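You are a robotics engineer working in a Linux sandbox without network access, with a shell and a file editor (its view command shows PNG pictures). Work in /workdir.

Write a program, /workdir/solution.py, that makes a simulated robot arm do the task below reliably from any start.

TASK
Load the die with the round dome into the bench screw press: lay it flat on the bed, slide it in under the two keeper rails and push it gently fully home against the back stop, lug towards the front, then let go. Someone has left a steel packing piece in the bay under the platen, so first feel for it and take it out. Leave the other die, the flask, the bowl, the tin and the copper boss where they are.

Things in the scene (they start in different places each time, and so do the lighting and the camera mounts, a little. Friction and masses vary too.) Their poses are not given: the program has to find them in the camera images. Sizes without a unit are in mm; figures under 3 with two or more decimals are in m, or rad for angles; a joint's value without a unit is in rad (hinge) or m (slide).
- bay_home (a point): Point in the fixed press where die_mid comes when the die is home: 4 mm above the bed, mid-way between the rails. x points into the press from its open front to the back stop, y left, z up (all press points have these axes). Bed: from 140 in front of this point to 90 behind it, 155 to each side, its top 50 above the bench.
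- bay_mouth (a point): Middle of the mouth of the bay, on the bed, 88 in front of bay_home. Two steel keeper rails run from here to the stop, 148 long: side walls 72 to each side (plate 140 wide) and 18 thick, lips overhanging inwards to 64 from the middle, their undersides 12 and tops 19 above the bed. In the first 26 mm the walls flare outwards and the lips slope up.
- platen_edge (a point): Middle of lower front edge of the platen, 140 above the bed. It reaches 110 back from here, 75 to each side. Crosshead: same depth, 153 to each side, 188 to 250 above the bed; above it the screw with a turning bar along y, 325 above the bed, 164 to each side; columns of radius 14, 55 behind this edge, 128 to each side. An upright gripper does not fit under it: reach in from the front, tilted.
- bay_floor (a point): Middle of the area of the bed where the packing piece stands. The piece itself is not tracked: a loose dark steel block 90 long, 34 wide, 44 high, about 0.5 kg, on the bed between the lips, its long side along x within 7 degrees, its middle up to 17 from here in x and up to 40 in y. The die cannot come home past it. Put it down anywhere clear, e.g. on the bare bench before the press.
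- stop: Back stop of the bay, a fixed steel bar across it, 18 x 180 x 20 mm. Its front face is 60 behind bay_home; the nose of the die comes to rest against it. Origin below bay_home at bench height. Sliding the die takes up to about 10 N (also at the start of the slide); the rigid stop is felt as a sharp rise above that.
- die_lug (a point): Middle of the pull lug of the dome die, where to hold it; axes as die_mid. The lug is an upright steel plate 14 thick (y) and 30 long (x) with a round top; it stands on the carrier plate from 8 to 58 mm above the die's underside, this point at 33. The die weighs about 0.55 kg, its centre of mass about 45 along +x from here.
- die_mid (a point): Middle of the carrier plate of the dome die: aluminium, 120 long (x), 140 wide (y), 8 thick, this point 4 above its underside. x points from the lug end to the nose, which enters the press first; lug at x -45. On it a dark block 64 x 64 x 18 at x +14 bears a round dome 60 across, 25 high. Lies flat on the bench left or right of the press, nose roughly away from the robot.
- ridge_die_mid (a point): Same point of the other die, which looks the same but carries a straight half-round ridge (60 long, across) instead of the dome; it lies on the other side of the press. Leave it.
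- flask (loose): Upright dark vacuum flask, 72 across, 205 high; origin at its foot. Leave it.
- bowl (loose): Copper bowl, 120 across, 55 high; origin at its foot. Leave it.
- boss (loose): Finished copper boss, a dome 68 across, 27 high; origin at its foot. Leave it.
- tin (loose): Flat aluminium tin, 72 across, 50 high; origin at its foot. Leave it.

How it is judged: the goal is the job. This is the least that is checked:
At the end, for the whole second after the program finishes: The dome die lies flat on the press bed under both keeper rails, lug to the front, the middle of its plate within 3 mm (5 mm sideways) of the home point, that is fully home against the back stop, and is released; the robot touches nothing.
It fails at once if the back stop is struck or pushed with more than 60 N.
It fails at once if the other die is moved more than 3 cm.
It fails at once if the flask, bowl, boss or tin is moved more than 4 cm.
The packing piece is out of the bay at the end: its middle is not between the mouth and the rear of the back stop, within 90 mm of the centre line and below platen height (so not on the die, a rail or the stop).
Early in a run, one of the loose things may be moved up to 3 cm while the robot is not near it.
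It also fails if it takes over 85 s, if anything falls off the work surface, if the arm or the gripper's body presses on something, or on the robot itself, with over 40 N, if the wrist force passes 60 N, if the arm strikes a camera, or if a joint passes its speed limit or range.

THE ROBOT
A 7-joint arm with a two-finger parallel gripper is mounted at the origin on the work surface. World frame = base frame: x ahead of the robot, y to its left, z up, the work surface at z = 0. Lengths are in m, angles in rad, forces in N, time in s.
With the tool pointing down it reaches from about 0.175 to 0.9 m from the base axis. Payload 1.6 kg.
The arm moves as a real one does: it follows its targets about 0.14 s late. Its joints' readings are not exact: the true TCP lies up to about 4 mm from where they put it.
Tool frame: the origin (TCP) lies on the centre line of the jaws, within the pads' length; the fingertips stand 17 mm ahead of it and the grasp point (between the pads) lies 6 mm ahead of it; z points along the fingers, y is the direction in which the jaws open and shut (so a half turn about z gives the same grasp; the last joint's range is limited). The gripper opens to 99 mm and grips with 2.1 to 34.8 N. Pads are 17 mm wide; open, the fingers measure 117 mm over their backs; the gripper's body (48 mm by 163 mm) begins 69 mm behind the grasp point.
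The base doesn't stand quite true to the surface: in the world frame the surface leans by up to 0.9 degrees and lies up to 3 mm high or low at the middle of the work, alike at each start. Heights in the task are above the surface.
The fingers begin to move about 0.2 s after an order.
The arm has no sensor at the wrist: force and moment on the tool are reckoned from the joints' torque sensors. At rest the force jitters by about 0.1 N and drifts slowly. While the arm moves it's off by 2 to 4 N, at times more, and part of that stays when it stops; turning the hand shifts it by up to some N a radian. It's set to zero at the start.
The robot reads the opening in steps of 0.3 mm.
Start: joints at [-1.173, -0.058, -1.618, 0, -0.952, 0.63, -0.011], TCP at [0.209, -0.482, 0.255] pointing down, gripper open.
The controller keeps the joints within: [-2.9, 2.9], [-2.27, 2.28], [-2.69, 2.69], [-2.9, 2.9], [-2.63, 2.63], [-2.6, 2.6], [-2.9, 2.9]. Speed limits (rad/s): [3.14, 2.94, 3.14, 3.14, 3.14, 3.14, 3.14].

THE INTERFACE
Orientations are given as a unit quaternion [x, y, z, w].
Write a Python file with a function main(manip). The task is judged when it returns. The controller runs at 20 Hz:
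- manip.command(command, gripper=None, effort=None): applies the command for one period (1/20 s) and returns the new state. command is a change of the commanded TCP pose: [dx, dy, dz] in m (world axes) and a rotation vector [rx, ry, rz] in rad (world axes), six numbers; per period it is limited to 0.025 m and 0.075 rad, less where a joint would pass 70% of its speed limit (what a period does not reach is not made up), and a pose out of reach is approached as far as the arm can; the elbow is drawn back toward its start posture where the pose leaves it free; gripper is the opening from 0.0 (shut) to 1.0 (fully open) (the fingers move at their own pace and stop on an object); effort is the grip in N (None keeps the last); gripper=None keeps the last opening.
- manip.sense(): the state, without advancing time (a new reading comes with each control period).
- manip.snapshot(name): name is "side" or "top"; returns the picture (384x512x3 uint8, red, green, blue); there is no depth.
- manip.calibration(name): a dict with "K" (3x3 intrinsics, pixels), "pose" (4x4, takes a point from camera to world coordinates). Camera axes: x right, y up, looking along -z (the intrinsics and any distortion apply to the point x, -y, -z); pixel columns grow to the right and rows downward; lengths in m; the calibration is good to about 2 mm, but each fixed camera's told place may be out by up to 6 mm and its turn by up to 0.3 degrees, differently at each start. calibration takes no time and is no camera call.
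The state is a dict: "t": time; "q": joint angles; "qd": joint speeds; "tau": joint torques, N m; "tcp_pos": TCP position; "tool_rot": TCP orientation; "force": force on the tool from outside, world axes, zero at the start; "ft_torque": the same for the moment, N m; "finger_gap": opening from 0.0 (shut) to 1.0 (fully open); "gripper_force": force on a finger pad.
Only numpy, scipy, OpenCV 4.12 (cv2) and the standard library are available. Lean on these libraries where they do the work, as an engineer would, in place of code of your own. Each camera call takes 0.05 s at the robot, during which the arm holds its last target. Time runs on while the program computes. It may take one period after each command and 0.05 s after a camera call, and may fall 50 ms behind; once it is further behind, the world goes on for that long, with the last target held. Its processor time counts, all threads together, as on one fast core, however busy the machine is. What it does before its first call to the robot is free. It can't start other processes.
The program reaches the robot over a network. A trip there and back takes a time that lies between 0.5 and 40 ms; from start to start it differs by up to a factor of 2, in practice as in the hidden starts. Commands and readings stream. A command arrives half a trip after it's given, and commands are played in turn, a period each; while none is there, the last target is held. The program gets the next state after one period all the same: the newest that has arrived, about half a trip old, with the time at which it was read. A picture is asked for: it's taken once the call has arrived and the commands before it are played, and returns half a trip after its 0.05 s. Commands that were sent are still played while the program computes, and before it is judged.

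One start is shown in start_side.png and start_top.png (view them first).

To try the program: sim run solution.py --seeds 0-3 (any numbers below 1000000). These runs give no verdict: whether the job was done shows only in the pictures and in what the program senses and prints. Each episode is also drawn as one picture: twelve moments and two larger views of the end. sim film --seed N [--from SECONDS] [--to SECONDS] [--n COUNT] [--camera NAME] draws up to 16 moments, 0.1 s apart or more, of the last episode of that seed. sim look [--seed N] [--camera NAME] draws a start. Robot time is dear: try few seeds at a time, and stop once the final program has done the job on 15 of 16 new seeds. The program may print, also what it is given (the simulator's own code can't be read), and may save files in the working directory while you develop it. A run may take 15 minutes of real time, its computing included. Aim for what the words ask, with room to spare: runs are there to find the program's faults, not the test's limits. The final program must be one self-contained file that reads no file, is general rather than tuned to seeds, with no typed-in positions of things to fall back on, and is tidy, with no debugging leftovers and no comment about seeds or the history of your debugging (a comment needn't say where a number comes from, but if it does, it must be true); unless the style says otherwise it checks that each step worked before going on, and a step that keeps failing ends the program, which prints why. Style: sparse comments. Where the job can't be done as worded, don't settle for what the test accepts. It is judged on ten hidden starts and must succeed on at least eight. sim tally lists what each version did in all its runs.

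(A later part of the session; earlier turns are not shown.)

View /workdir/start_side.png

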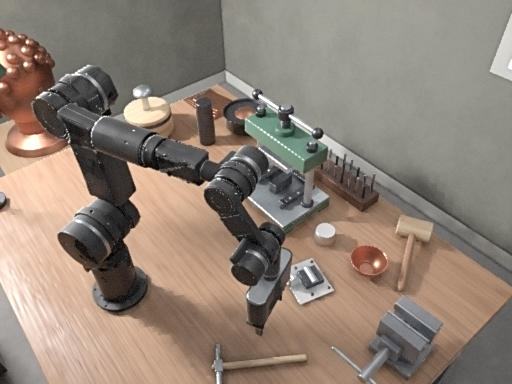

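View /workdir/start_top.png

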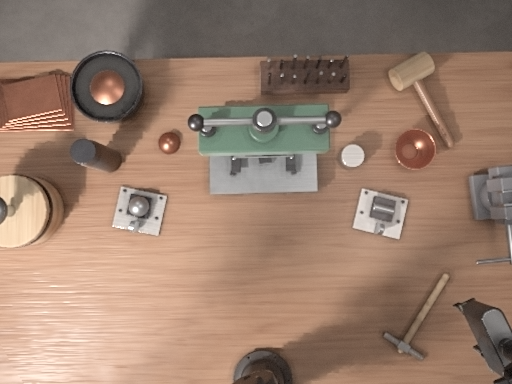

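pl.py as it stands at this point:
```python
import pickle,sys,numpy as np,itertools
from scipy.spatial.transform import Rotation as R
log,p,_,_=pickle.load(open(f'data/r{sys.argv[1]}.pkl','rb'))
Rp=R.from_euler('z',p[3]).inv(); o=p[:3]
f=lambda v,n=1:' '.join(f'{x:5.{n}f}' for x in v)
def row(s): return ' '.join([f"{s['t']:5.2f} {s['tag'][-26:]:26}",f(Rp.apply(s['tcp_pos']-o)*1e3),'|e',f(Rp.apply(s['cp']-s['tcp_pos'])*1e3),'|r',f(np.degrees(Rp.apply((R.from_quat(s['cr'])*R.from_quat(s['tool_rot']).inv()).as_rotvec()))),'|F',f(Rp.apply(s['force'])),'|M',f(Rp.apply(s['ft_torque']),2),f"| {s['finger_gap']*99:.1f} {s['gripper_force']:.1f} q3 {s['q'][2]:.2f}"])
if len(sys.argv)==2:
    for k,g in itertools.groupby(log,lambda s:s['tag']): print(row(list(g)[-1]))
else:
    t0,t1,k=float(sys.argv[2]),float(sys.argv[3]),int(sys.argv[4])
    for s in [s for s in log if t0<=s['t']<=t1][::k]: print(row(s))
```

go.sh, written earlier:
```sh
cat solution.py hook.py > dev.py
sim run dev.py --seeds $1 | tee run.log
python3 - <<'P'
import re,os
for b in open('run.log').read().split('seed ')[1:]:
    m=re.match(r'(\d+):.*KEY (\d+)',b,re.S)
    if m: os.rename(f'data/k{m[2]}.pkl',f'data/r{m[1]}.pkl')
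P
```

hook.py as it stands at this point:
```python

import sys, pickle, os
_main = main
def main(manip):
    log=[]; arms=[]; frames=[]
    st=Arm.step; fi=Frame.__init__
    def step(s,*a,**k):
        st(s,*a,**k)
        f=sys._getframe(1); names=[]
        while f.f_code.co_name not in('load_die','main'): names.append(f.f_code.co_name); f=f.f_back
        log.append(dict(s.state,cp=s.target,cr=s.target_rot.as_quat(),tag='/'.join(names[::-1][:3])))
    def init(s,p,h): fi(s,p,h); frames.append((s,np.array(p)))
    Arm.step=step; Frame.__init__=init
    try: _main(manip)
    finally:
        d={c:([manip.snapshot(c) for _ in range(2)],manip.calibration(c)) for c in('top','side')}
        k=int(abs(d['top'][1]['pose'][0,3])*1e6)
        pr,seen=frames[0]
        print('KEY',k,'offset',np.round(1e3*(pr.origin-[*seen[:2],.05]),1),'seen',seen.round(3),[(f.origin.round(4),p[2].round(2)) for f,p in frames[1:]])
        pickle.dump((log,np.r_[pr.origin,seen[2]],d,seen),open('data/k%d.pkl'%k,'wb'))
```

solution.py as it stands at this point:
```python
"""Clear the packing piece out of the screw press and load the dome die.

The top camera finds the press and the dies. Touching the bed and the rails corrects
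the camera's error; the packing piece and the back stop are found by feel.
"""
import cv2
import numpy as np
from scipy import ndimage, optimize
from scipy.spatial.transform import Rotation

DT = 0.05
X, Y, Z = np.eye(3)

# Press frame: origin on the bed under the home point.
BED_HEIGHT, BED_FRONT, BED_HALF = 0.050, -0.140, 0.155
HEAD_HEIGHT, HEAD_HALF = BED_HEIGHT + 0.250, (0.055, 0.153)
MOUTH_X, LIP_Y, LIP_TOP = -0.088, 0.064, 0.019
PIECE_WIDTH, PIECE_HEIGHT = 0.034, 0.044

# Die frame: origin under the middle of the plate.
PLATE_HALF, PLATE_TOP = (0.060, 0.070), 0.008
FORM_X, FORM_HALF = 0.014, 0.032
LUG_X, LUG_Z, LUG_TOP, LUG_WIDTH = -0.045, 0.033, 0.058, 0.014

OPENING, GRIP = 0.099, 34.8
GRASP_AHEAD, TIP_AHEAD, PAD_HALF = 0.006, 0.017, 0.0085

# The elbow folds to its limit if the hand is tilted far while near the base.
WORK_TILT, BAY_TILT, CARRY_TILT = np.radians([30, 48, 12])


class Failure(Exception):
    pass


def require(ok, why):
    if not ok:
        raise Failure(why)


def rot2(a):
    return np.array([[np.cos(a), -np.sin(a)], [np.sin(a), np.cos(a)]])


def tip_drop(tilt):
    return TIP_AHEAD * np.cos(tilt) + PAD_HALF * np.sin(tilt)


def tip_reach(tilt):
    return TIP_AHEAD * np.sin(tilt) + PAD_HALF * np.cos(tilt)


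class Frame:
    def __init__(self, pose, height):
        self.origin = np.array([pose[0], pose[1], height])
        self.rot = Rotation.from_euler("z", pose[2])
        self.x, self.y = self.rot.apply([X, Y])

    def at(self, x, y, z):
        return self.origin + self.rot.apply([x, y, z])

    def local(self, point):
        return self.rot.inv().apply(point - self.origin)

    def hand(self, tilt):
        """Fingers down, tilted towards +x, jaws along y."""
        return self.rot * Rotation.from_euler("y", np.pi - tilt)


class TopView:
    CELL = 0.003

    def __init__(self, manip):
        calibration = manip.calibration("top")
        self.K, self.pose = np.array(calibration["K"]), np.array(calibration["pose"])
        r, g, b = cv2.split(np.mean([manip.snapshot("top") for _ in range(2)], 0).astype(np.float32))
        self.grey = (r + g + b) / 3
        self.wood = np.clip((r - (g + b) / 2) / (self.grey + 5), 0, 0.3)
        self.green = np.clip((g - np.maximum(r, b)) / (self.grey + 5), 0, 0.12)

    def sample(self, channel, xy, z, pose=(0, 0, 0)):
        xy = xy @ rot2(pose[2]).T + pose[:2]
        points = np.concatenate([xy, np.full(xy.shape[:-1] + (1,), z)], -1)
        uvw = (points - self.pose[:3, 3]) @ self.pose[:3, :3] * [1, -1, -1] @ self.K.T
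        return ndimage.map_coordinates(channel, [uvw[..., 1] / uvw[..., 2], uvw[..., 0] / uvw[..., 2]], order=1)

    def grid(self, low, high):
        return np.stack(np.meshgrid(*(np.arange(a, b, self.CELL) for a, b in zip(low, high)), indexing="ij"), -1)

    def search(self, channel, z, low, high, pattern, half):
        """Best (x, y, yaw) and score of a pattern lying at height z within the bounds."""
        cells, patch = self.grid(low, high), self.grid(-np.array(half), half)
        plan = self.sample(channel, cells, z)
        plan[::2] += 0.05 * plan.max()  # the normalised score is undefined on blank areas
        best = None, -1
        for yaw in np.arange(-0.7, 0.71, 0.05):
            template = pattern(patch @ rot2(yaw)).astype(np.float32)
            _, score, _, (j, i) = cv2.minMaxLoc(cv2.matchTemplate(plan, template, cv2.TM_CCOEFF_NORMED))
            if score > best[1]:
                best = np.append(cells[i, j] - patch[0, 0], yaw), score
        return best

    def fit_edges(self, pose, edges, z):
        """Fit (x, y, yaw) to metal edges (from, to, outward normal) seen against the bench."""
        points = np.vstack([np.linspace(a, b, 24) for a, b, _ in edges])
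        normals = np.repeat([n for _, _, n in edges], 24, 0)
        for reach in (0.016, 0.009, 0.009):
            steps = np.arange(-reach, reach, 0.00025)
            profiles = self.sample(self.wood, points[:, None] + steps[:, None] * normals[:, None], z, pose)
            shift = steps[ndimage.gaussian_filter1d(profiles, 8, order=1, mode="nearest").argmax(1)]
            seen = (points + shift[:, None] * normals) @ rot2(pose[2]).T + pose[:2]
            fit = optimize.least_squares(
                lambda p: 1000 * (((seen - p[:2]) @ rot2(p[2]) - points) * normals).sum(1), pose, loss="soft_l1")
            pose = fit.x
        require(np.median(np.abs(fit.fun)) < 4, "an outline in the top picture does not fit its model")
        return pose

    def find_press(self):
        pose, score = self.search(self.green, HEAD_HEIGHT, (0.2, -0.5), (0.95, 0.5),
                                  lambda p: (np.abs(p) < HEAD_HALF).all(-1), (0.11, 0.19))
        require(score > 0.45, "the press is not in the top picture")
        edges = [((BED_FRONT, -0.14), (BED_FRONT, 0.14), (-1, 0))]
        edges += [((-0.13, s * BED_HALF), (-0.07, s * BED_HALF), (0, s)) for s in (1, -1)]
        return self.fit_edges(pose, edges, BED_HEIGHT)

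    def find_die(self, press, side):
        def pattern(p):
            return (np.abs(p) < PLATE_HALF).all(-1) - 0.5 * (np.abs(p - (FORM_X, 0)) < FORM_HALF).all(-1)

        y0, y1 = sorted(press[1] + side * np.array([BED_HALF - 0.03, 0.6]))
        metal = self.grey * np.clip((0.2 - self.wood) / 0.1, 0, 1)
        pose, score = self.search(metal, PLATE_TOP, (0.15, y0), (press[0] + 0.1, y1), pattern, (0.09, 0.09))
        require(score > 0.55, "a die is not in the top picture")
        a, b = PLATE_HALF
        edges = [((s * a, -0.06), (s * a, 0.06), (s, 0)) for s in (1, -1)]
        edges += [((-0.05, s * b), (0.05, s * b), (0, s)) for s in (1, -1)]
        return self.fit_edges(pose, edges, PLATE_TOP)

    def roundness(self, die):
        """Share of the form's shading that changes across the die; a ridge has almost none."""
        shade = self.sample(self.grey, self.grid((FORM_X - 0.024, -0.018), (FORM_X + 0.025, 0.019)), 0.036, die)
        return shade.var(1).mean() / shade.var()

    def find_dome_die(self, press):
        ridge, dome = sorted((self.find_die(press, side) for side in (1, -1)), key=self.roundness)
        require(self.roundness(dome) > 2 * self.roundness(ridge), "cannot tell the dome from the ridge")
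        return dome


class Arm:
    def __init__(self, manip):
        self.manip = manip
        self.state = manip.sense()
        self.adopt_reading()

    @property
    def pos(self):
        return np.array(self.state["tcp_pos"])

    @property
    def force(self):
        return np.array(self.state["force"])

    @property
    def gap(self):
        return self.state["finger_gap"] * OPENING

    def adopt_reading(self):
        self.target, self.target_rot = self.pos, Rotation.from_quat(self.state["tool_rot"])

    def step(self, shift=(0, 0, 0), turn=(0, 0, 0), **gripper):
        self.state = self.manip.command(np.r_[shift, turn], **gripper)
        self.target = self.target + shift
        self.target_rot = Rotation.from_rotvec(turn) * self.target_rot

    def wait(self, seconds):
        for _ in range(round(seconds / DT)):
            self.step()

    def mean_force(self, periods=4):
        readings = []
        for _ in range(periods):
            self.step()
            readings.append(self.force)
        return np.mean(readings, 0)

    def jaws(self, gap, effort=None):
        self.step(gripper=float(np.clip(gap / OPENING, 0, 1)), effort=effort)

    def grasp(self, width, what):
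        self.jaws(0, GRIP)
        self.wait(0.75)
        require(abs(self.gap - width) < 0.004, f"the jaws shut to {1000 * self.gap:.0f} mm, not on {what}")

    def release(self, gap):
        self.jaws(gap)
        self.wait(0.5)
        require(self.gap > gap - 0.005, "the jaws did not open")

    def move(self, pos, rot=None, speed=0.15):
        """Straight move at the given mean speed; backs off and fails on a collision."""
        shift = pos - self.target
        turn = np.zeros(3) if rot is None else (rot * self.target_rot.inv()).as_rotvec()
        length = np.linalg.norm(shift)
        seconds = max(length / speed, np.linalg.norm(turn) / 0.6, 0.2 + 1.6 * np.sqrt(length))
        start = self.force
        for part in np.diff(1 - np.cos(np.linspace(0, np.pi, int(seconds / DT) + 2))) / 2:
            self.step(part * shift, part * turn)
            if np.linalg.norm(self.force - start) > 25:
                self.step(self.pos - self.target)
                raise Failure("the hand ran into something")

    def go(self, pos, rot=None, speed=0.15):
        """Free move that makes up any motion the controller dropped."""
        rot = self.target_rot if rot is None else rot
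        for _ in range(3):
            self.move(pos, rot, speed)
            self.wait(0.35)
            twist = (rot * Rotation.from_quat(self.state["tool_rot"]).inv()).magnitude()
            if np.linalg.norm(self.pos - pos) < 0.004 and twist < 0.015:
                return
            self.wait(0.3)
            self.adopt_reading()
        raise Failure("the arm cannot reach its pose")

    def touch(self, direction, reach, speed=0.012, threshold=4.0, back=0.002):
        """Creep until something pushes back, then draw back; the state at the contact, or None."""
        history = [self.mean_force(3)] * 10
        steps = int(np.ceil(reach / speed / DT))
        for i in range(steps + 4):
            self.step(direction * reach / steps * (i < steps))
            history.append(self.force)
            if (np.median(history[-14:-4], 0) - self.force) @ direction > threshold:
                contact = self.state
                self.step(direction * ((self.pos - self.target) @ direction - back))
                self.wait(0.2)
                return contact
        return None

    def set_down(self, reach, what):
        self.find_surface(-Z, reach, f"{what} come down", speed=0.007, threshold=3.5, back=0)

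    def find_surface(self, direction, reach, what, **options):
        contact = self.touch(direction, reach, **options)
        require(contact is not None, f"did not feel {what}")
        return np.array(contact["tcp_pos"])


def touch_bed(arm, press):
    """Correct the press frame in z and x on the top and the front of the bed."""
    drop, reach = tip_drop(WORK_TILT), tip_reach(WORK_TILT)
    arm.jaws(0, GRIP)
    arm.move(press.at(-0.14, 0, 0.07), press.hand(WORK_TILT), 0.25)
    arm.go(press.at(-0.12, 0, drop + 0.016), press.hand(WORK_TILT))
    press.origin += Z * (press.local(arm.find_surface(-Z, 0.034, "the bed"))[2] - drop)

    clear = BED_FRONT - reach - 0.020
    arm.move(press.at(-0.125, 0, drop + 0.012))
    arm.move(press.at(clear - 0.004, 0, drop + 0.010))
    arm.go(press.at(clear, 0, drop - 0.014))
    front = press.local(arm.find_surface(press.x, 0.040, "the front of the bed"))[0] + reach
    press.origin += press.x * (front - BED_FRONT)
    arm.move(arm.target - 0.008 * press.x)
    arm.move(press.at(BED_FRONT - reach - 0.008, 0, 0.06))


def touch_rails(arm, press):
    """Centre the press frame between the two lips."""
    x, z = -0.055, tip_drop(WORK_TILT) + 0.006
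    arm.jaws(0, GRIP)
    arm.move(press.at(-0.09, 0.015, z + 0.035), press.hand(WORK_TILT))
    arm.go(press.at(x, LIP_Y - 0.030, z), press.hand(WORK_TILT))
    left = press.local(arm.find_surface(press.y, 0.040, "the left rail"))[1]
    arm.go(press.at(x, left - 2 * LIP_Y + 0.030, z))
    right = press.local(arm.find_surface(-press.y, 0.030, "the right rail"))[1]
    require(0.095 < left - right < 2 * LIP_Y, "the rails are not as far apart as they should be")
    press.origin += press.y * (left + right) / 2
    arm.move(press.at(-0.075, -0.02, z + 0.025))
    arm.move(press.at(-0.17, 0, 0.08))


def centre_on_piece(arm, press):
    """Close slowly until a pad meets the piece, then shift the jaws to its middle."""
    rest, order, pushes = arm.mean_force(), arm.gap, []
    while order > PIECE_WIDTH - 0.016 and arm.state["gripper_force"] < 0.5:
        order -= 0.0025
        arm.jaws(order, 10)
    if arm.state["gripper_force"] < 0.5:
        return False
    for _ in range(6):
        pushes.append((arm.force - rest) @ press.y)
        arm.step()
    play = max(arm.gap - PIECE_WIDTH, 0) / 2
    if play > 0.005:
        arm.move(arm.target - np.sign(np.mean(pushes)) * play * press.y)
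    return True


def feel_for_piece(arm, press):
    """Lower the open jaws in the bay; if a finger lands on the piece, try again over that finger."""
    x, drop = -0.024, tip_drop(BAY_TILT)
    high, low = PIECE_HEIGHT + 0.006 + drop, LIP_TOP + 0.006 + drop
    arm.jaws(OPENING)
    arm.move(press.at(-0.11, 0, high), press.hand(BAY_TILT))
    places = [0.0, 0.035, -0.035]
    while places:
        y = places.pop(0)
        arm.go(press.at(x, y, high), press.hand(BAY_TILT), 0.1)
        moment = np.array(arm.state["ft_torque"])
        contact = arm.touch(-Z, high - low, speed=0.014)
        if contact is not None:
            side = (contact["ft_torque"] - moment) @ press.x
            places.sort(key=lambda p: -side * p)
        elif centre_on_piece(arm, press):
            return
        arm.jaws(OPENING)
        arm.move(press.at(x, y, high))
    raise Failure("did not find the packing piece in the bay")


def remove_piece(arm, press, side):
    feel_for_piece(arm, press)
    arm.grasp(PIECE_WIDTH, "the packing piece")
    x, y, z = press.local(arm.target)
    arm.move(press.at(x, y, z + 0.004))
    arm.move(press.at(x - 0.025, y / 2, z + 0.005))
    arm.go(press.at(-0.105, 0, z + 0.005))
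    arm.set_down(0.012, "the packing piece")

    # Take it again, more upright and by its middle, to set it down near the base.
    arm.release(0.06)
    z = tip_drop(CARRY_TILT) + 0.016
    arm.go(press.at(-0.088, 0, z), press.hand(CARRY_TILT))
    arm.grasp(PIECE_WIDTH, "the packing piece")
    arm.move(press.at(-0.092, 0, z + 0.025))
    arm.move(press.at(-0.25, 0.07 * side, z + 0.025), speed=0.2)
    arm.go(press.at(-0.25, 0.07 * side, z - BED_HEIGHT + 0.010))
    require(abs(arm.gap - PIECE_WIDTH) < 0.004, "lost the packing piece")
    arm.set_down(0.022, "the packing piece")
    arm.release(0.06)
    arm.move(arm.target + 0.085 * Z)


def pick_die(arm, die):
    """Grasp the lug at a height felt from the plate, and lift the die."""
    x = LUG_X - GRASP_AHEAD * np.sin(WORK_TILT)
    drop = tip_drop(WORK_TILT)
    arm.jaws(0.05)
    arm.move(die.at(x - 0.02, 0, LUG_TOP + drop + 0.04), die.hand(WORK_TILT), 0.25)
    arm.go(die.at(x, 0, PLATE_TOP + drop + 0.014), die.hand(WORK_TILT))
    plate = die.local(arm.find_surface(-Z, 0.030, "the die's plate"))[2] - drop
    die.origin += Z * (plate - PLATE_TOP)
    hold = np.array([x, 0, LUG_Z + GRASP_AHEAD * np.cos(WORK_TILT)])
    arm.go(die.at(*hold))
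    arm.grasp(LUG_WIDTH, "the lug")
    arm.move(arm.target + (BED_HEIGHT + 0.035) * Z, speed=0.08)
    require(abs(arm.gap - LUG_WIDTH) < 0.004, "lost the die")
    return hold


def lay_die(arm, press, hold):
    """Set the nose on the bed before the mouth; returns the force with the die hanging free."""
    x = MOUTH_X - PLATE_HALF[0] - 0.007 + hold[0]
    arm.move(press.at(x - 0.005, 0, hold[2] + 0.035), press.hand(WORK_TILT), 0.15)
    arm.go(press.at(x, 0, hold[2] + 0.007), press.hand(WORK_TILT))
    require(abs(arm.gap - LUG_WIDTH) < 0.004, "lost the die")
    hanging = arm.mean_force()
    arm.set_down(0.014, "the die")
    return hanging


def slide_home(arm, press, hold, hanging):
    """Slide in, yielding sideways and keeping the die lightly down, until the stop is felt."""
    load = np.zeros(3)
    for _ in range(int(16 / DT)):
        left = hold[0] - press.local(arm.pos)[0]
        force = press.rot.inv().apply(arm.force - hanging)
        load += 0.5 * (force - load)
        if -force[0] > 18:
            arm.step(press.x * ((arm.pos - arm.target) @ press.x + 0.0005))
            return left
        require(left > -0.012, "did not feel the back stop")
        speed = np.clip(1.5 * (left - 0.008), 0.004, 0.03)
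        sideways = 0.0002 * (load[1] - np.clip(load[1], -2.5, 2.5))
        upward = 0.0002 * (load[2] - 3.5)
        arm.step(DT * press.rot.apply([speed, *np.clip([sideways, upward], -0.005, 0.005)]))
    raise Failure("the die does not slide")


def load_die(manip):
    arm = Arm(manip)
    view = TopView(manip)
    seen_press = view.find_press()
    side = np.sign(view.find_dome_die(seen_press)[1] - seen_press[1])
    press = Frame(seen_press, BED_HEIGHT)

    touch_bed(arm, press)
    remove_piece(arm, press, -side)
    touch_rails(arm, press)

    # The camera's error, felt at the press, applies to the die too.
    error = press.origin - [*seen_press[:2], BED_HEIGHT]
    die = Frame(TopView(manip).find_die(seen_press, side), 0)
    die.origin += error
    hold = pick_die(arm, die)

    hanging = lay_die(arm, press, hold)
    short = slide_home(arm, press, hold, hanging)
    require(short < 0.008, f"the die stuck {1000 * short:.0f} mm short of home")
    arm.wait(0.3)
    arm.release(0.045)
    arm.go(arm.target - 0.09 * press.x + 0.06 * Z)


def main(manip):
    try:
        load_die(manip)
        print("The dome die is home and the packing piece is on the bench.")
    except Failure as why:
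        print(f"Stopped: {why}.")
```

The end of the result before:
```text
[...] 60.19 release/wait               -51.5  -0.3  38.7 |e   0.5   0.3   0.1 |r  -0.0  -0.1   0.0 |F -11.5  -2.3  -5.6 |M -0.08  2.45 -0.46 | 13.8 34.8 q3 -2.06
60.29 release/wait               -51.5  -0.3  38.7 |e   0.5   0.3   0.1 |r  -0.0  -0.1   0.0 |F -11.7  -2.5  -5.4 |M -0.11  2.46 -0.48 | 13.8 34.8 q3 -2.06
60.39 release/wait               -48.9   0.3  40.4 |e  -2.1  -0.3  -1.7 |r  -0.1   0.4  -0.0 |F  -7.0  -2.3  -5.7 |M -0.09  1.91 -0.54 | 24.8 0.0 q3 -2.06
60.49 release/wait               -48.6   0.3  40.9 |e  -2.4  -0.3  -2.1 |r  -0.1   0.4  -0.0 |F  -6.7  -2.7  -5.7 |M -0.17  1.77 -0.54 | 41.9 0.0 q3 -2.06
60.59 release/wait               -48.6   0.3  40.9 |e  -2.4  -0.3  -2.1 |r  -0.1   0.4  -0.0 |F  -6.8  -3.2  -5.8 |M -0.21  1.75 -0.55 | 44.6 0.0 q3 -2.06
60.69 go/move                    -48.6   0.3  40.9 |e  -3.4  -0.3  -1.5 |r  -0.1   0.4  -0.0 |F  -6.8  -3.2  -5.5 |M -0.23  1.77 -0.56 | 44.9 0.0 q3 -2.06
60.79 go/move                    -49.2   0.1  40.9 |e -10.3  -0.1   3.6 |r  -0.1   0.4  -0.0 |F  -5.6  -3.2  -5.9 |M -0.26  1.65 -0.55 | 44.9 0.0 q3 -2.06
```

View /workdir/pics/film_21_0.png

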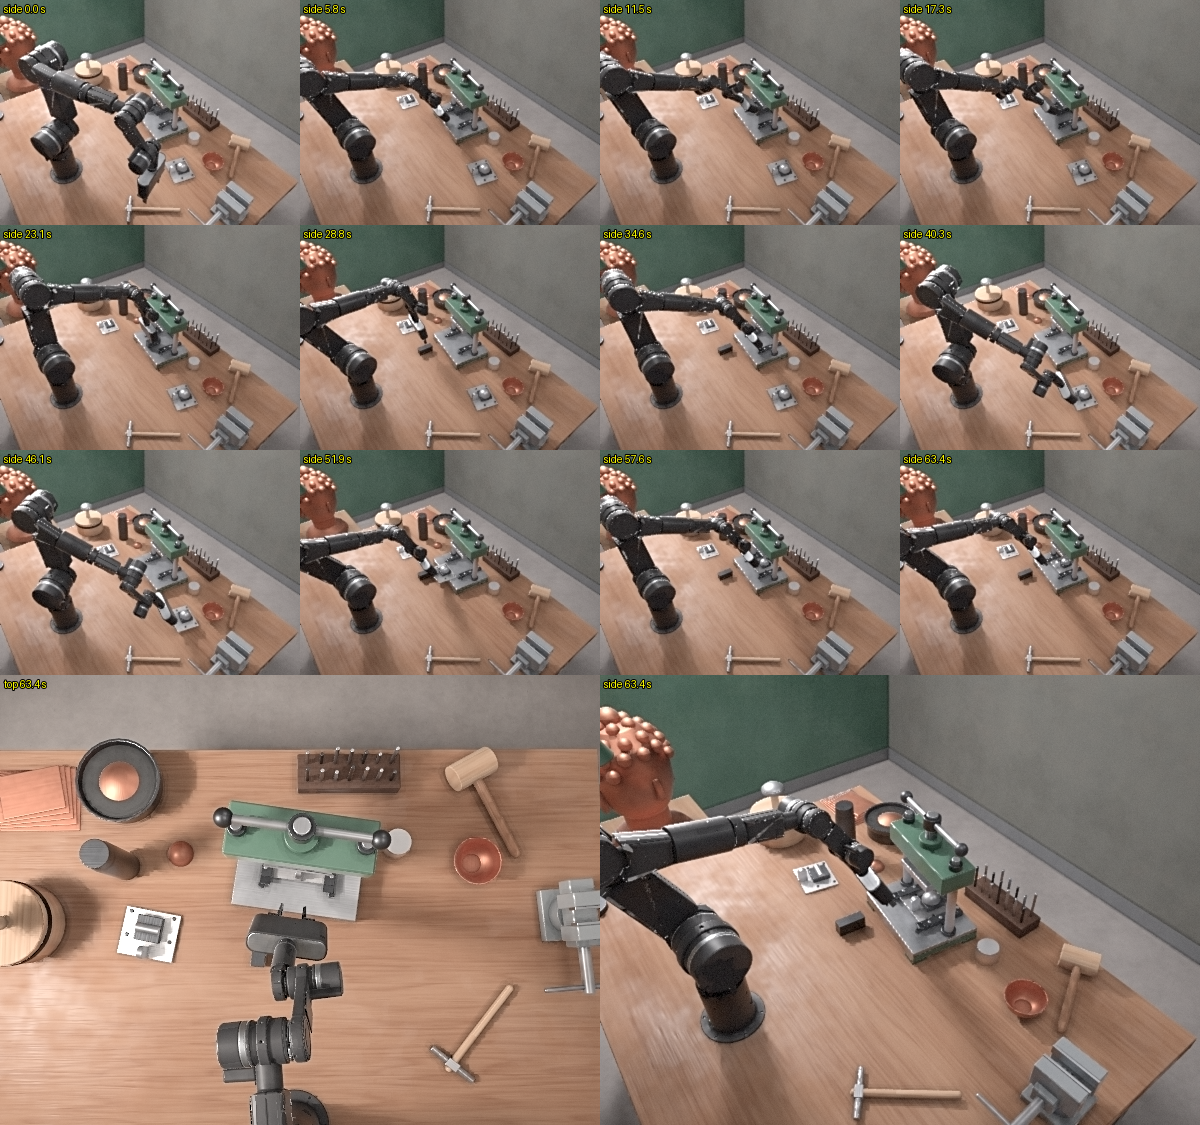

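```bash
cd /workdir; cat > end.py <<'E'
from solution import *
import pickle,sys,itertools
class M:
    def __init__(s,d,n='top'): s.d=d[n]; s.i=0
    def calibration(s,n): return s.d[1]
    def snapshot(s,n): s.i+=1; return s.d[0][s.i%2]
def rect(d,n,pose,z,xr,yr,res):
    v=TopView(M(d,n)); im=np.mean(d[n][0],0).astype(np.float32)
    X,Y=np.meshgrid(np.arange(xr[1],xr[0],-res),np.arange(yr[1],yr[0],-res),indexing='ij')
    return np.stack([v.sample(im[...,c],np.stack([X,Y],-1),z,pose) for c in(2,1,0)],-1).astype(np.uint8).copy()
T=[]
for sd in sys.argv[1:]:
    log,p,d,shots=pickle.load(open(f'data/r{sd}.pkl','rb'))
    v=TopView(M(d)); pr=v.find_press()
    a=rect(d,'top',pr,.058,(-.15,0),(-.11,.11),.0007)
    for x in(-.06,): r=int(round(-x/.0007)); a[r,:45]=a[r,-45:]=a[r,90:100]=a[r,215:225]=(0,0,255)
    cv2.putText(a,sd,(5,205),0,.7,(0,0,255),2)
    s=cv2.resize(d['side'][0][0][130:265,180:337,::-1],(a.shape[1],270),interpolation=cv2.INTER_CUBIC)
    T.append(np.vstack([a,s]))
    F=Frame(np.r_[p[:2],p[3]],p[2]); sl=[s for s in log if 'slide_home' in s['tag']]
    msg=''
    if sl:
        f=F.rot.inv().apply([s['force']-sl[0]['force'] for s in sl]); P=np.array([F.local(s['tcp_pos']) for s in sl])*1e3; m=P[:,0]<P[-1,0]-1.5
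        msg=f"start {P[0].round(1)} stop {P[-1].round(1)} slideF min {f[m].min(0).round(1)} max {f[m].max(0).round(1)}"
    gaps=[round(list(g)[-1]['finger_gap']*99,1) for k,g in itertools.groupby(log,lambda s:s['tag']) if k.endswith('grasp/wait')]
    print(sd,msg,'gaps',gaps,'q3 %.2f'%min(s['q'][2] for s in log),'probes',sum(k.endswith('feel_for_piece/touch') for k,g in itertools.groupby(log,lambda s:s['tag'])))
T+=[T[0]*0]*(-len(T)%4)
cv2.imwrite('end.png',np.vstack([np.hstack(T[i:i+4]) for i in range(0,len(T),4)]))
E
rm SHOT; bash go.sh 1-3; python3 end.py 0 1 2 3
```

View /workdir/end.png

```text
seed 1: ran (67.63 s, 0.16 s of it while the program computed)
  peaks (forces smoothed over 0.04 s; joint_speed as a share of its limit): {'wrist_N': 24.61, 'joint_speed': 0.62}
  printed:
    The dome die is home and the packing piece is on the bench.
    KEY 460642 offset [ 4.9 -6.4  2.6] seen [0.652 0.046 0.138] [(array([0.4971, 0.3048, 0.0013]), np.float64(0.02))]
seed 2: ran (63.13 s, 0.1 s of it while the program computed)
  peaks (forces smoothed over 0.04 s; joint_speed as a share of its limit): {'wrist_N': 21.68, 'joint_speed': 0.49}
  printed:
    The dome die is home and the packing piece is on the bench.
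    KEY 472089 offset [-7.3  1.8  2.9] seen [ 0.651 -0.015 -0.121] [(array([ 0.4803, -0.3179,  0.005 ]), np.float64(-0.21))]
seed 3: ran (65.34 s, 0.12 s of it while the program computed)
  peaks (forces smoothed over 0.04 s; joint_speed as a share of its limit): {'wrist_N': 22.23, 'joint_speed': 0.44}
  printed:
    The dome die is home and the packing piece is on the bench.
    KEY 485122 offset [-0.2  6.3  3.1] seen [ 0.636 -0.024  0.027] [(array([ 0.4873, -0.3425,  0.005 ]), np.float64(0.01))]
seed 1 drawn, picture: /workdir/pics/film_24_1.png
seed 2 drawn, picture: /workdir/pics/film_24_2.png
seed 3 drawn, picture: /workdir/pics/film_24_3.png
3 run
0 start [-202.4   -0.5   38.6] stop [-51.5  -0.4  38.7] slideF min [-3.3 -1.  -1. ] max [0.3 3.1 5.6] gaps [33.9, 33.9, 13.8] q3 -2.50 probes 1
1 start [-202.4   -0.3   38.7] stop [-46.3   0.1  38.5] slideF min [-4.3 -1.5 -1.5] max [0.  1.8 2.8] gaps [33.6, 33.6, 13.8] q3 -2.50 probes 2
2 start [-202.4   -0.6   38.5] stop [-50.5  -0.2  38.6] slideF min [-4.  -2.5 -3.8] max [0.  0.5 2.5] gaps [34.5, 34.2, 13.8] q3 -2.54 probes 1
3 start [-2.024e+02 -2.000e-01  3.840e+01] stop [-50.1  -0.2  38.4] slideF min [-2.7 -1.2 -3.4] max [0.9 1.3 2.4] gaps [33.9, 33.9, 13.8] q3 -2.55 probes 1
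```

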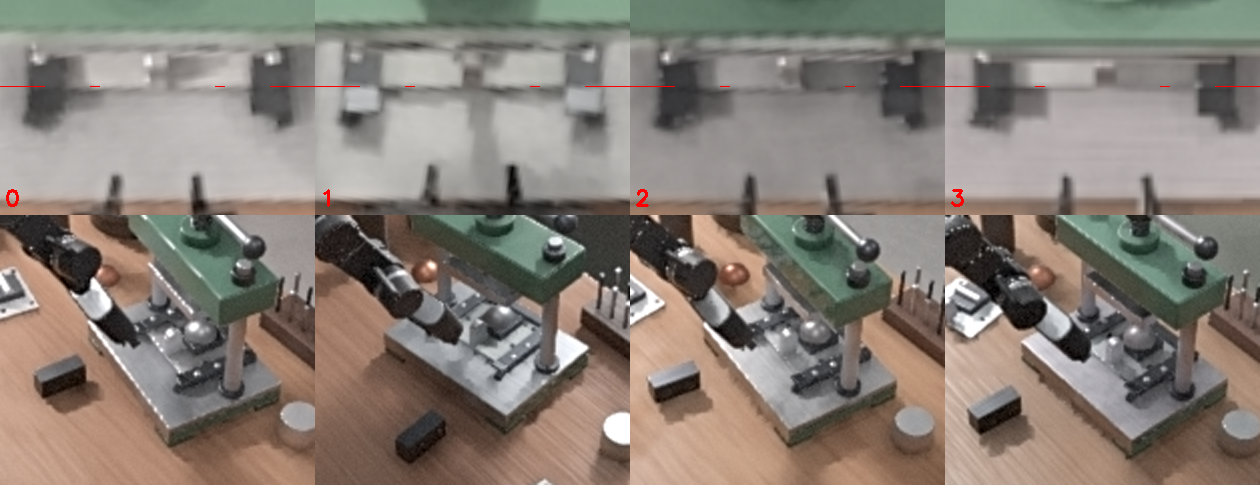

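```bash
cd /workdir; cat > noise.py <<'E'
import pickle,sys,itertools,numpy as np
for sd in sys.argv[1:]:
    log=pickle.load(open(f'data/r{sd}.pkl','rb'))[0]; out=[]
    for k,g in itertools.groupby(log,lambda s:s['tag']):
        if k.endswith('touch') or k.endswith('set_down'):
            g=list(g);F=np.array([s['force'] for s in g]); d=g[5]['cp']-g[4]['cp']; d/=np.linalg.norm(d)
            h=[F[:3].mean(0)]*10+list(F[3:]); p=[(np.median(h[max(0,i-13):i-3],0)-h[i])@d for i in range(10,len(h))]
            out.append(f"{k.split('/')[0][:9]}:{max(p[:-10] or [0]):.1f}/{max(p[-10:]):.0f}")
    print(sd,*out)
E
python3 noise.py 0 1 2 3; python3 pl.py 1 | sed -n 11,30p
```

```text
0 touch_bed:1.0/11 touch_bed:1.3/7 remove_pi:1.7/0 remove_pi:1.4/7 remove_pi:1.8/8 touch_rai:1.4/5 touch_rai:0.9/5 pick_die:1.5/6 pick_die:0.4/1 lay_die:1.0/5
1 touch_bed:2.0/18 touch_bed:1.1/10 remove_pi:0.2/4 remove_pi:1.6/1 remove_pi:0.5/9 remove_pi:0.2/13 touch_rai:0.3/7 touch_rai:1.0/5 pick_die:1.9/13 pick_die:1.3/1 lay_die:0.3/6
2 touch_bed:0.9/10 touch_bed:0.9/6 remove_pi:1.3/1 remove_pi:0.6/7 remove_pi:1.3/8 touch_rai:1.6/6 touch_rai:1.0/6 pick_die:1.0/8 pick_die:1.1/0 lay_die:1.3/5
3 touch_bed:1.5/13 touch_bed:0.6/9 remove_pi:1.5/1 remove_pi:0.7/6 remove_pi:0.8/12 touch_rai:1.2/7 touch_rai:0.5/6 pick_die:0.4/12 pick_die:1.4/0 lay_die:1.6/6
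10.87 _piece/feel_for_piece/jaws -162.4   6.2  56.0 |e  -1.4   0.8   4.0 |r   0.1   0.4   0.0 |F   1.7   7.8   3.0 |M  0.55  0.30 -0.48 | 0.3 0.0 q3 -2.33
11.47 _piece/feel_for_piece/move -121.9  20.7  65.2 |e  11.9   1.3   2.5 |r  -0.1  -3.9  -0.3 |F  -0.2   6.6   3.0 |M  0.55  0.55 -0.24 | 94.1 0.0 q3 -2.44
12.72 ve_piece/feel_for_piece/go -24.2  31.4  68.5 |e   0.2   0.5  -0.8 |r   0.0   0.1   0.0 |F  -2.7   8.3   4.3 |M  0.73  0.78 -0.24 | 99.0 0.0 q3 -2.25
13.72 piece/feel_for_piece/touch -24.3  31.1  62.0 |e   0.3   0.8   1.4 |r  -0.0   0.0   0.1 |F  -1.5   8.1   2.8 |M  0.70  0.62 -0.25 | 99.0 0.0 q3 -2.26
14.07 _piece/feel_for_piece/move -24.2  31.4  65.5 |e   0.2   0.6   2.2 |r  -0.0   0.0   0.0 |F  -1.4   8.0   2.2 |M  0.68  0.61 -0.24 | 99.0 0.0 q3 -2.26
15.02 ve_piece/feel_for_piece/go -23.6 -17.9  68.7 |e  -0.4  -0.2  -1.0 |r   0.0   0.1  -0.1 |F  -1.9   7.6   2.8 |M  0.67  0.66 -0.24 | 99.0 0.0 q3 -2.27
16.97 piece/feel_for_piece/touch -24.1 -18.4  43.1 |e   0.1   0.4  -0.4 |r  -0.0   0.0   0.0 |F  -2.8   7.1   3.1 |M  0.62  0.76 -0.19 | 99.0 0.0 q3 -2.29
20.22 feel_for_piece/centre_jaws -23.7  -6.1  43.5 |e  -0.3   0.2  -0.8 |r   0.0   0.1  -0.0 |F  -2.3   7.2   2.1 |M  0.59  0.68 -0.18 | 99.0 0.0 q3 -2.29
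20.27 remove_piece/grasp/jaws    -23.7  -6.1  43.4 |e  -0.3   0.2  -0.7 |r   0.0   0.1  -0.0 |F  -2.2   7.0   1.9 |M  0.58  0.67 -0.18 | 99.0 0.0 q3 -2.29
21.02 remove_piece/grasp/wait    -24.2  -6.0  42.8 |e   0.2   0.1  -0.1 |r  -0.0   0.0  -0.0 |F  -3.0   6.2   2.1 |M  0.66  0.83 -0.11 | 33.6 34.7 q3 -2.29
21.87 remove_piece/move          -42.3  -1.2  47.7 |e  -6.7   1.8  -0.0 |r  -0.0   0.0  -0.1 |F  -2.1   7.6  -2.6 |M  0.69  1.50 -0.23 | 33.6 34.7 q3 -2.33
22.47 remove_piece/go/move       -93.6   5.6  47.8 |e -11.4   1.4  -0.1 |r  -0.0  -0.0  -0.0 |F  -1.6   7.0  -2.8 |M  0.60  1.45 -0.22 | 33.6 34.7 q3 -2.46
22.82 remove_piece/go/wait       -104.5   6.4  48.1 |e  -0.5   0.6  -0.4 |r   0.0   0.1   0.0 |F  -1.2   7.2  -2.3 |M  0.64  1.44 -0.22 | 33.6 34.7 q3 -2.49
24.37 ve_piece/set_down/set_down -104.6   6.1  42.9 |e  -0.4   0.8  -0.0 |r   0.0   0.1   0.1 |F  -1.2   7.6   1.3 |M  0.66  0.82 -0.32 | 33.6 34.7 q3 -2.50
24.42 remove_piece/release/jaws  -104.9   6.4  42.9 |e  -0.1   0.6  -0.0 |r   0.0   0.1   0.0 |F  -1.4   7.8   1.0 |M  0.67  0.85 -0.32 | 33.6 34.7 q3 -2.50
24.92 remove_piece/release/wait  -104.8   6.6  43.6 |e  -0.2   0.4  -0.7 |r   0.0   0.1   0.0 |F  -1.9   8.0   2.8 |M  0.67  0.68 -0.22 | 59.9 0.0 q3 -2.50
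25.97 remove_piece/go/move       -87.5   6.7  35.2 |e  -0.5   0.3  -0.8 |r  -0.0   3.0  -0.1 |F   3.9   6.6   1.5 |M  0.32  0.08 -0.55 | 59.9 0.0 q3 -1.93
26.32 remove_piece/go/wait       -88.5   6.6  35.0 |e   0.5   0.4  -0.6 |r   0.0   0.1   0.0 |F   3.1   7.0   0.5 |M  0.30  0.01 -0.60 | 59.9 0.0 q3 -1.89
26.37 remove_piece/grasp/jaws    -88.5   6.6  35.4 |e   0.5   0.4  -1.0 |r   0.0   0.1   0.0 |F   2.9   7.3   0.2 |M  0.31  0.01 -0.59 | 59.9 0.0 q3 -1.89
27.12 remove_piece/grasp/wait    -87.7   6.6  35.3 |e  -0.3   0.4  -0.9 |r   0.0   0.1   0.0 |F   1.0   6.6   3.9 |M  0.27  0.26 -0.53 | 33.6 34.8 q3 -1.89
```

```bash
cd /workdir; python3 - <<'E'
s=open('solution.py').read()
s=s.replace("threshold=4.0, back","threshold=4.5, back").replace("threshold=3.5, back=0","threshold=4.0, back=0")
s=s.replace('''def rot2(a):''','''def attempt(step, recover):
    """Run a step; if it fails, recover and give it one more try."""
    try:
        return step()
    except Failure as why:
        print(f"Trying again: {why}.")
        recover()
        return step()


def rot2(a):''')
s=s.replace('''    def touch(self''','''    def withdraw(self, gap=None):
        """Back out along the fingers, first opening them if a gap is given."""
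        if gap is not None:
            self.release(gap)
        self.wait(0.3)
        self.adopt_reading()
        self.move(self.target - self.target_rot.apply(0.07 * Z), speed=0.08)

    def touch(self''')
a=s.index("def feel_for_piece"); 
s=s[:a]+'''def grasp_piece(arm, press):
    """Lower the open jaws over one half of the bay, or the other if a finger lands on the piece."""
    x, drop = -0.024, tip_drop(BAY_TILT)
    high, low = PIECE_HEIGHT + 0.006 + drop, LIP_TOP + 0.006 + drop
    arm.jaws(OPENING)
    arm.move(press.at(-0.11, 0.015, high), press.hand(BAY_TILT))
    for y in (0.025, -0.025, 0.0):
        arm.go(press.at(x, y, high), press.hand(BAY_TILT), 0.1)
        landed = arm.touch(-Z, high - low, speed=0.016) is not None
        # Sweeping towards the middle keeps the fingers off the columns.
        if not landed and arm.centre_jaws(-np.copysign(1, y) * press.y, PIECE_WIDTH, 0.025):
            arm.grasp(PIECE_WIDTH, "the packing piece")
            return
        arm.move(press.at(*press.local(arm.target)[:2], high))
    raise Failure("did not find the packing piece in the bay")


def remove_piece(arm, press, side):
    """Draw the held piece out to the front of the bed and put it on the bench."""
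    x, y, z = press.local(arm.target)
    arm.move(press.at(x, y, z + 0.004))
    arm.move(press.at(x - 0.025, y / 2, z + 0.005))
    arm.go(press.at(-0.105, 0, z + 0.005))
    require(arm.holds(PIECE_WIDTH), "lost the packing piece")
    arm.set_down(0.012, "the packing piece")

    # Take it again, more upright and near its middle, to set it down close to the base.
    arm.release(0.06)
    z = tip_drop(CARRY_TILT) + 0.016
    arm.go(press.at(-0.088, 0, z), press.hand(CARRY_TILT))
    attempt(lambda: arm.grasp(PIECE_WIDTH, "the packing piece"), lambda: arm.release(0.06))
    arm.move(press.at(-0.092, 0, z + 0.025))
    arm.move(press.at(-0.25, 0.07 * side, z + 0.025), speed=0.2)
    arm.go(press.at(-0.25, 0.07 * side, z - BED_HEIGHT + 0.010))
    require(arm.holds(PIECE_WIDTH), "lost the packing piece")
    arm.set_down(0.022, "the packing piece")
    arm.release(0.06)
    arm.move(arm.target + 0.085 * Z)


def grasp_die(arm, press, seen_press, side):
    """Look at the die from a clear pose and grasp its lug at a height felt from the plate."""
    arm.move(press.at(-0.17, 0, 0.08), press.hand(WORK_TILT), 0.2)
    die = Frame(TopView(arm.manip).find_die(seen_press, side), 0)
    # The camera's error, felt at the press, applies to the die too.
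    die.origin += press.origin - [*seen_press[:2], BED_HEIGHT]

    x, drop = HOLD[0], tip_drop(WORK_TILT)
    arm.jaws(0.04)
    arm.move(die.at(x - 0.02, 0, LUG_TOP + drop + 0.04), die.hand(WORK_TILT), 0.25)
    arm.go(die.at(x, 0, PLATE_TOP + drop + 0.014), die.hand(WORK_TILT))
    plate = die.local(arm.find_surface(-Z, 0.030, "the die's plate"))[2] - drop
    die.origin += Z * (plate - PLATE_TOP)
    arm.move(die.at(*HOLD))
    require(arm.centre_jaws(die.y, LUG_WIDTH, 0.012), "did not feel the lug")
    arm.grasp(LUG_WIDTH, "the lug")


def carry_die(arm, press):
    arm.move(arm.target + (BED_HEIGHT + 0.035) * Z, speed=0.08)
    require(arm.holds(LUG_WIDTH), "lost the die")
    arm.move(press.at(LAY_X - 0.005, 0, HOLD[2] + 0.035), press.hand(WORK_TILT))


def insert_die(arm, press):
    """Lay the die before the mouth and slide it in, yielding sideways, until the stop is felt."""
    arm.go(press.at(LAY_X, 0, HOLD[2] + 0.007), press.hand(WORK_TILT))
    require(arm.holds(LUG_WIDTH), "lost the die")
    hanging = arm.mean_force()
    arm.set_down(0.014, "the die")

    load = np.zeros(3)
    for _ in range(round(15 / DT)):
        to_go = HOLD[0] - press.local(arm.pos)[0]
        force = press.rot.inv().apply(arm.force - hanging)
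        if -force[0] > STOP_FORCE:
            arm.step(press.x * ((arm.pos - arm.target) @ press.x + 0.0005))
            arm.wait(0.3)
            require(to_go < HOME_DOUBT, f"the die stuck {1000 * to_go:.0f} mm short of home")
            return
        require(to_go > -HOME_DOUBT - 0.003, "did not feel the back stop")
        load += 0.5 * (force - load)
        speed = np.clip(1.5 * (to_go - HOME_DOUBT), 0.004, 0.03)
        excess = np.array([load[1] - np.clip(load[1], -2.5, 2.5), load[2] - BED_FORCE])
        arm.step(DT * press.rot.apply([speed, *np.clip(0.0002 * excess, -0.005, 0.005)]))
    raise Failure("the die does not slide")


def draw_die_back(arm, press):
    arm.move(press.at(LAY_X, *press.local(arm.target)[1:]), speed=0.06)


def load_die(manip):
    def survey():
        view = TopView(manip)
        pose = view.find_press()
        return pose, np.sign(view.find_dome_die(pose)[1] - pose[1])

    arm = Arm(manip)
    seen_press, side = attempt(survey, lambda: arm.wait(1))
    press = Frame(seen_press, BED_HEIGHT)

    attempt(lambda: touch_bed(arm, press), arm.withdraw)
    attempt(lambda: grasp_piece(arm, press), lambda: arm.withdraw(0.07))
    remove_piece(arm, press, -side)
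    attempt(lambda: touch_rails(arm, press), arm.withdraw)
    attempt(lambda: grasp_die(arm, press, seen_press, side), lambda: arm.withdraw(0.04))
    carry_die(arm, press)
    attempt(lambda: insert_die(arm, press), lambda: draw_die_back(arm, press))
    arm.release(0.045)
    arm.go(arm.target - 0.09 * press.x + 0.06 * Z)


'''+s[s.index("def main("):]
s=s.replace('''    arm.move(press.at(-0.075, -0.02, z + 0.025))
    arm.move(press.at(-0.17, 0, 0.08))
''','''    arm.move(press.at(-0.075, -0.02, z + 0.025))
''')
s=s.replace('''np.radians([30, 48, 12])
''','''np.radians([30, 48, 12])

# TCP in the die frame when holding the lug, and its x in the press frame when laying the die down.
HOLD = np.array([LUG_X, 0, LUG_Z]) + GRASP_AHEAD * np.array([-np.sin(WORK_TILT), 0, np.cos(WORK_TILT)])
LAY_X = MOUTH_X - 0.007 - PLATE_HALF[0] + HOLD[0]
BED_FORCE, STOP_FORCE, HOME_DOUBT = 3.5, 18.0, 0.009
''')
s=s.replace("require(0.095 < left - right < 2 * LIP_Y","require(2 * LIP_Y - 0.022 < left - right < 2 * LIP_Y")
open('solution.py','w').write(s)
h=open('hook.py').read()
h=h.replace("names.append(f.f_code.co_name); f=f.f_back","names+=[f.f_code.co_name]*(f.f_code.co_name not in('attempt','<lambda>')); f=f.f_back")
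open('hook.py','w').write(h)
e=open('end.py').read()
e=e.replace("'slide_home' in s['tag']","s['tag']=='insert_die'").replace("feel_for_piece/touch","grasp_piece/touch")
open('end.py','w').write(e)
E
bash go.sh 100-103 | grep -v drawn; python3 end.py 100 101 102 103; python3 noise.py 100 101 102 103
```

View /workdir/end.png

```text
seed 100: ran (65.97 s, 0.12 s of it while the program computed)
  peaks (forces smoothed over 0.04 s; joint_speed as a share of its limit): {'wrist_N': 24.67, 'joint_speed': 0.57}
  printed:
    The dome die is home and the packing piece is on the bench.
    KEY 487741 offset [ 2.5 11.9  2.9] seen [ 0.67  -0.001 -0.133] [(array([ 0.489 , -0.3134,  0.005 ]), np.float64(-0.13))]
seed 101: ran (64.02 s, 0.11 s of it while the program computed)
  peaks (forces smoothed over 0.04 s; joint_speed as a share of its limit): {'wrist_N': 24.41, 'joint_speed': 0.48}
  printed:
    The dome die is home and the packing piece is on the bench.
    KEY 475544 offset [-0.8  3.2  3. ] seen [ 0.679 -0.011  0.03 ] [(array([ 0.4444, -0.3638,  0.0051]), np.float64(0.11))]
seed 102: ran (65.62 s, 0.1 s of it while the program computed)
  peaks (forces smoothed over 0.04 s; joint_speed as a share of its limit): {'wrist_N': 24.03, 'joint_speed': 0.47}
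  printed:
    The dome die is home and the packing piece is on the bench.
    KEY 470526 offset [-5.5 -1.3  2.6] seen [ 0.644  0.012 -0.057] [(array([0.4763, 0.3256, 0.0013]), np.float64(-0.09))]
seed 103: ran (66.46 s, 0.12 s of it while the program computed)
  peaks (forces smoothed over 0.04 s; joint_speed as a share of its limit): {'wrist_N': 21.66, 'joint_speed': 0.55}
  printed:
    The dome die is home and the packing piece is on the bench.
    KEY 481215 offset [-0.2 -8.3  3. ] seen [ 0.647 -0.01   0.109] [(array([0.4694, 0.3276, 0.0015]), np.float64(0.14))]
4 run
100 start [-202.4   -0.4   38.4] stop [-49.6  -0.1  38.5] slideF min [-3.2 -1.2 -1.8] max [0.3 2.6 3.2] gaps [34.5, 34.5, 13.8] q3 -2.48 probes 1
101 start [-2.027e+02 -2.000e-01  3.850e+01] stop [-50.7  -0.2  38.3] slideF min [-2.2 -1.2 -1.2] max [1.6 0.9 2.8] gaps [33.6, 33.6, 13.8] q3 -2.45 probes 1
102 start [-202.4   -2.4   38.2] stop [-48.   -1.3  38.4] slideF min [-3.8 -2.9 -3.1] max [0.3 2.9 3.8] gaps [33.6, 33.6, 13.8] q3 -2.56 probes 1
103 start [-202.5   -0.3   39. ] stop [-46.5  -0.3  38.7] slideF min [-5.1 -0.7 -1.6] max [0.  2.7 1.9] gaps [33.9, 33.9, 13.8] q3 -2.52 probes 2
100 touch_bed:0.9/11 touch_bed:1.3/7 grasp_pie:1.3/1 grasp_pie:1.9/2 remove_pi:1.8/8 remove_pi:2.2/9 touch_rai:1.3/5 touch_rai:0.9/6 grasp_die:1.0/10 grasp_die:0.5/2 insert_di:0.2/6
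101 touch_bed:0.6/13 touch_bed:1.5/10 grasp_pie:1.8/1 grasp_pie:0.9/1 remove_pi:0.3/9 remove_pi:1.1/11 touch_rai:1.4/6 touch_rai:2.1/5 grasp_die:1.5/8 grasp_die:0.5/2 insert_di:0.5/6
102 touch_bed:1.0/16 touch_bed:0.8/8 grasp_pie:1.1/1 grasp_pie:1.6/1 remove_pi:0.9/7 remove_pi:0.4/12 touch_rai:1.6/4 touch_rai:0.6/8 grasp_die:1.0/10 grasp_die:1.0/1 insert_di:1.1/6
103 touch_bed:0.8/13 touch_bed:1.3/8 grasp_pie:0.0/2 grasp_pie:1.1/1 grasp_pie:0.7/1 remove_pi:0.1/8 remove_pi:1.2/11 touch_rai:0.6/6 touch_rai:0.8/4 grasp_die:1.0/9 grasp_die:0.8/1 insert_di:0.8/6
```

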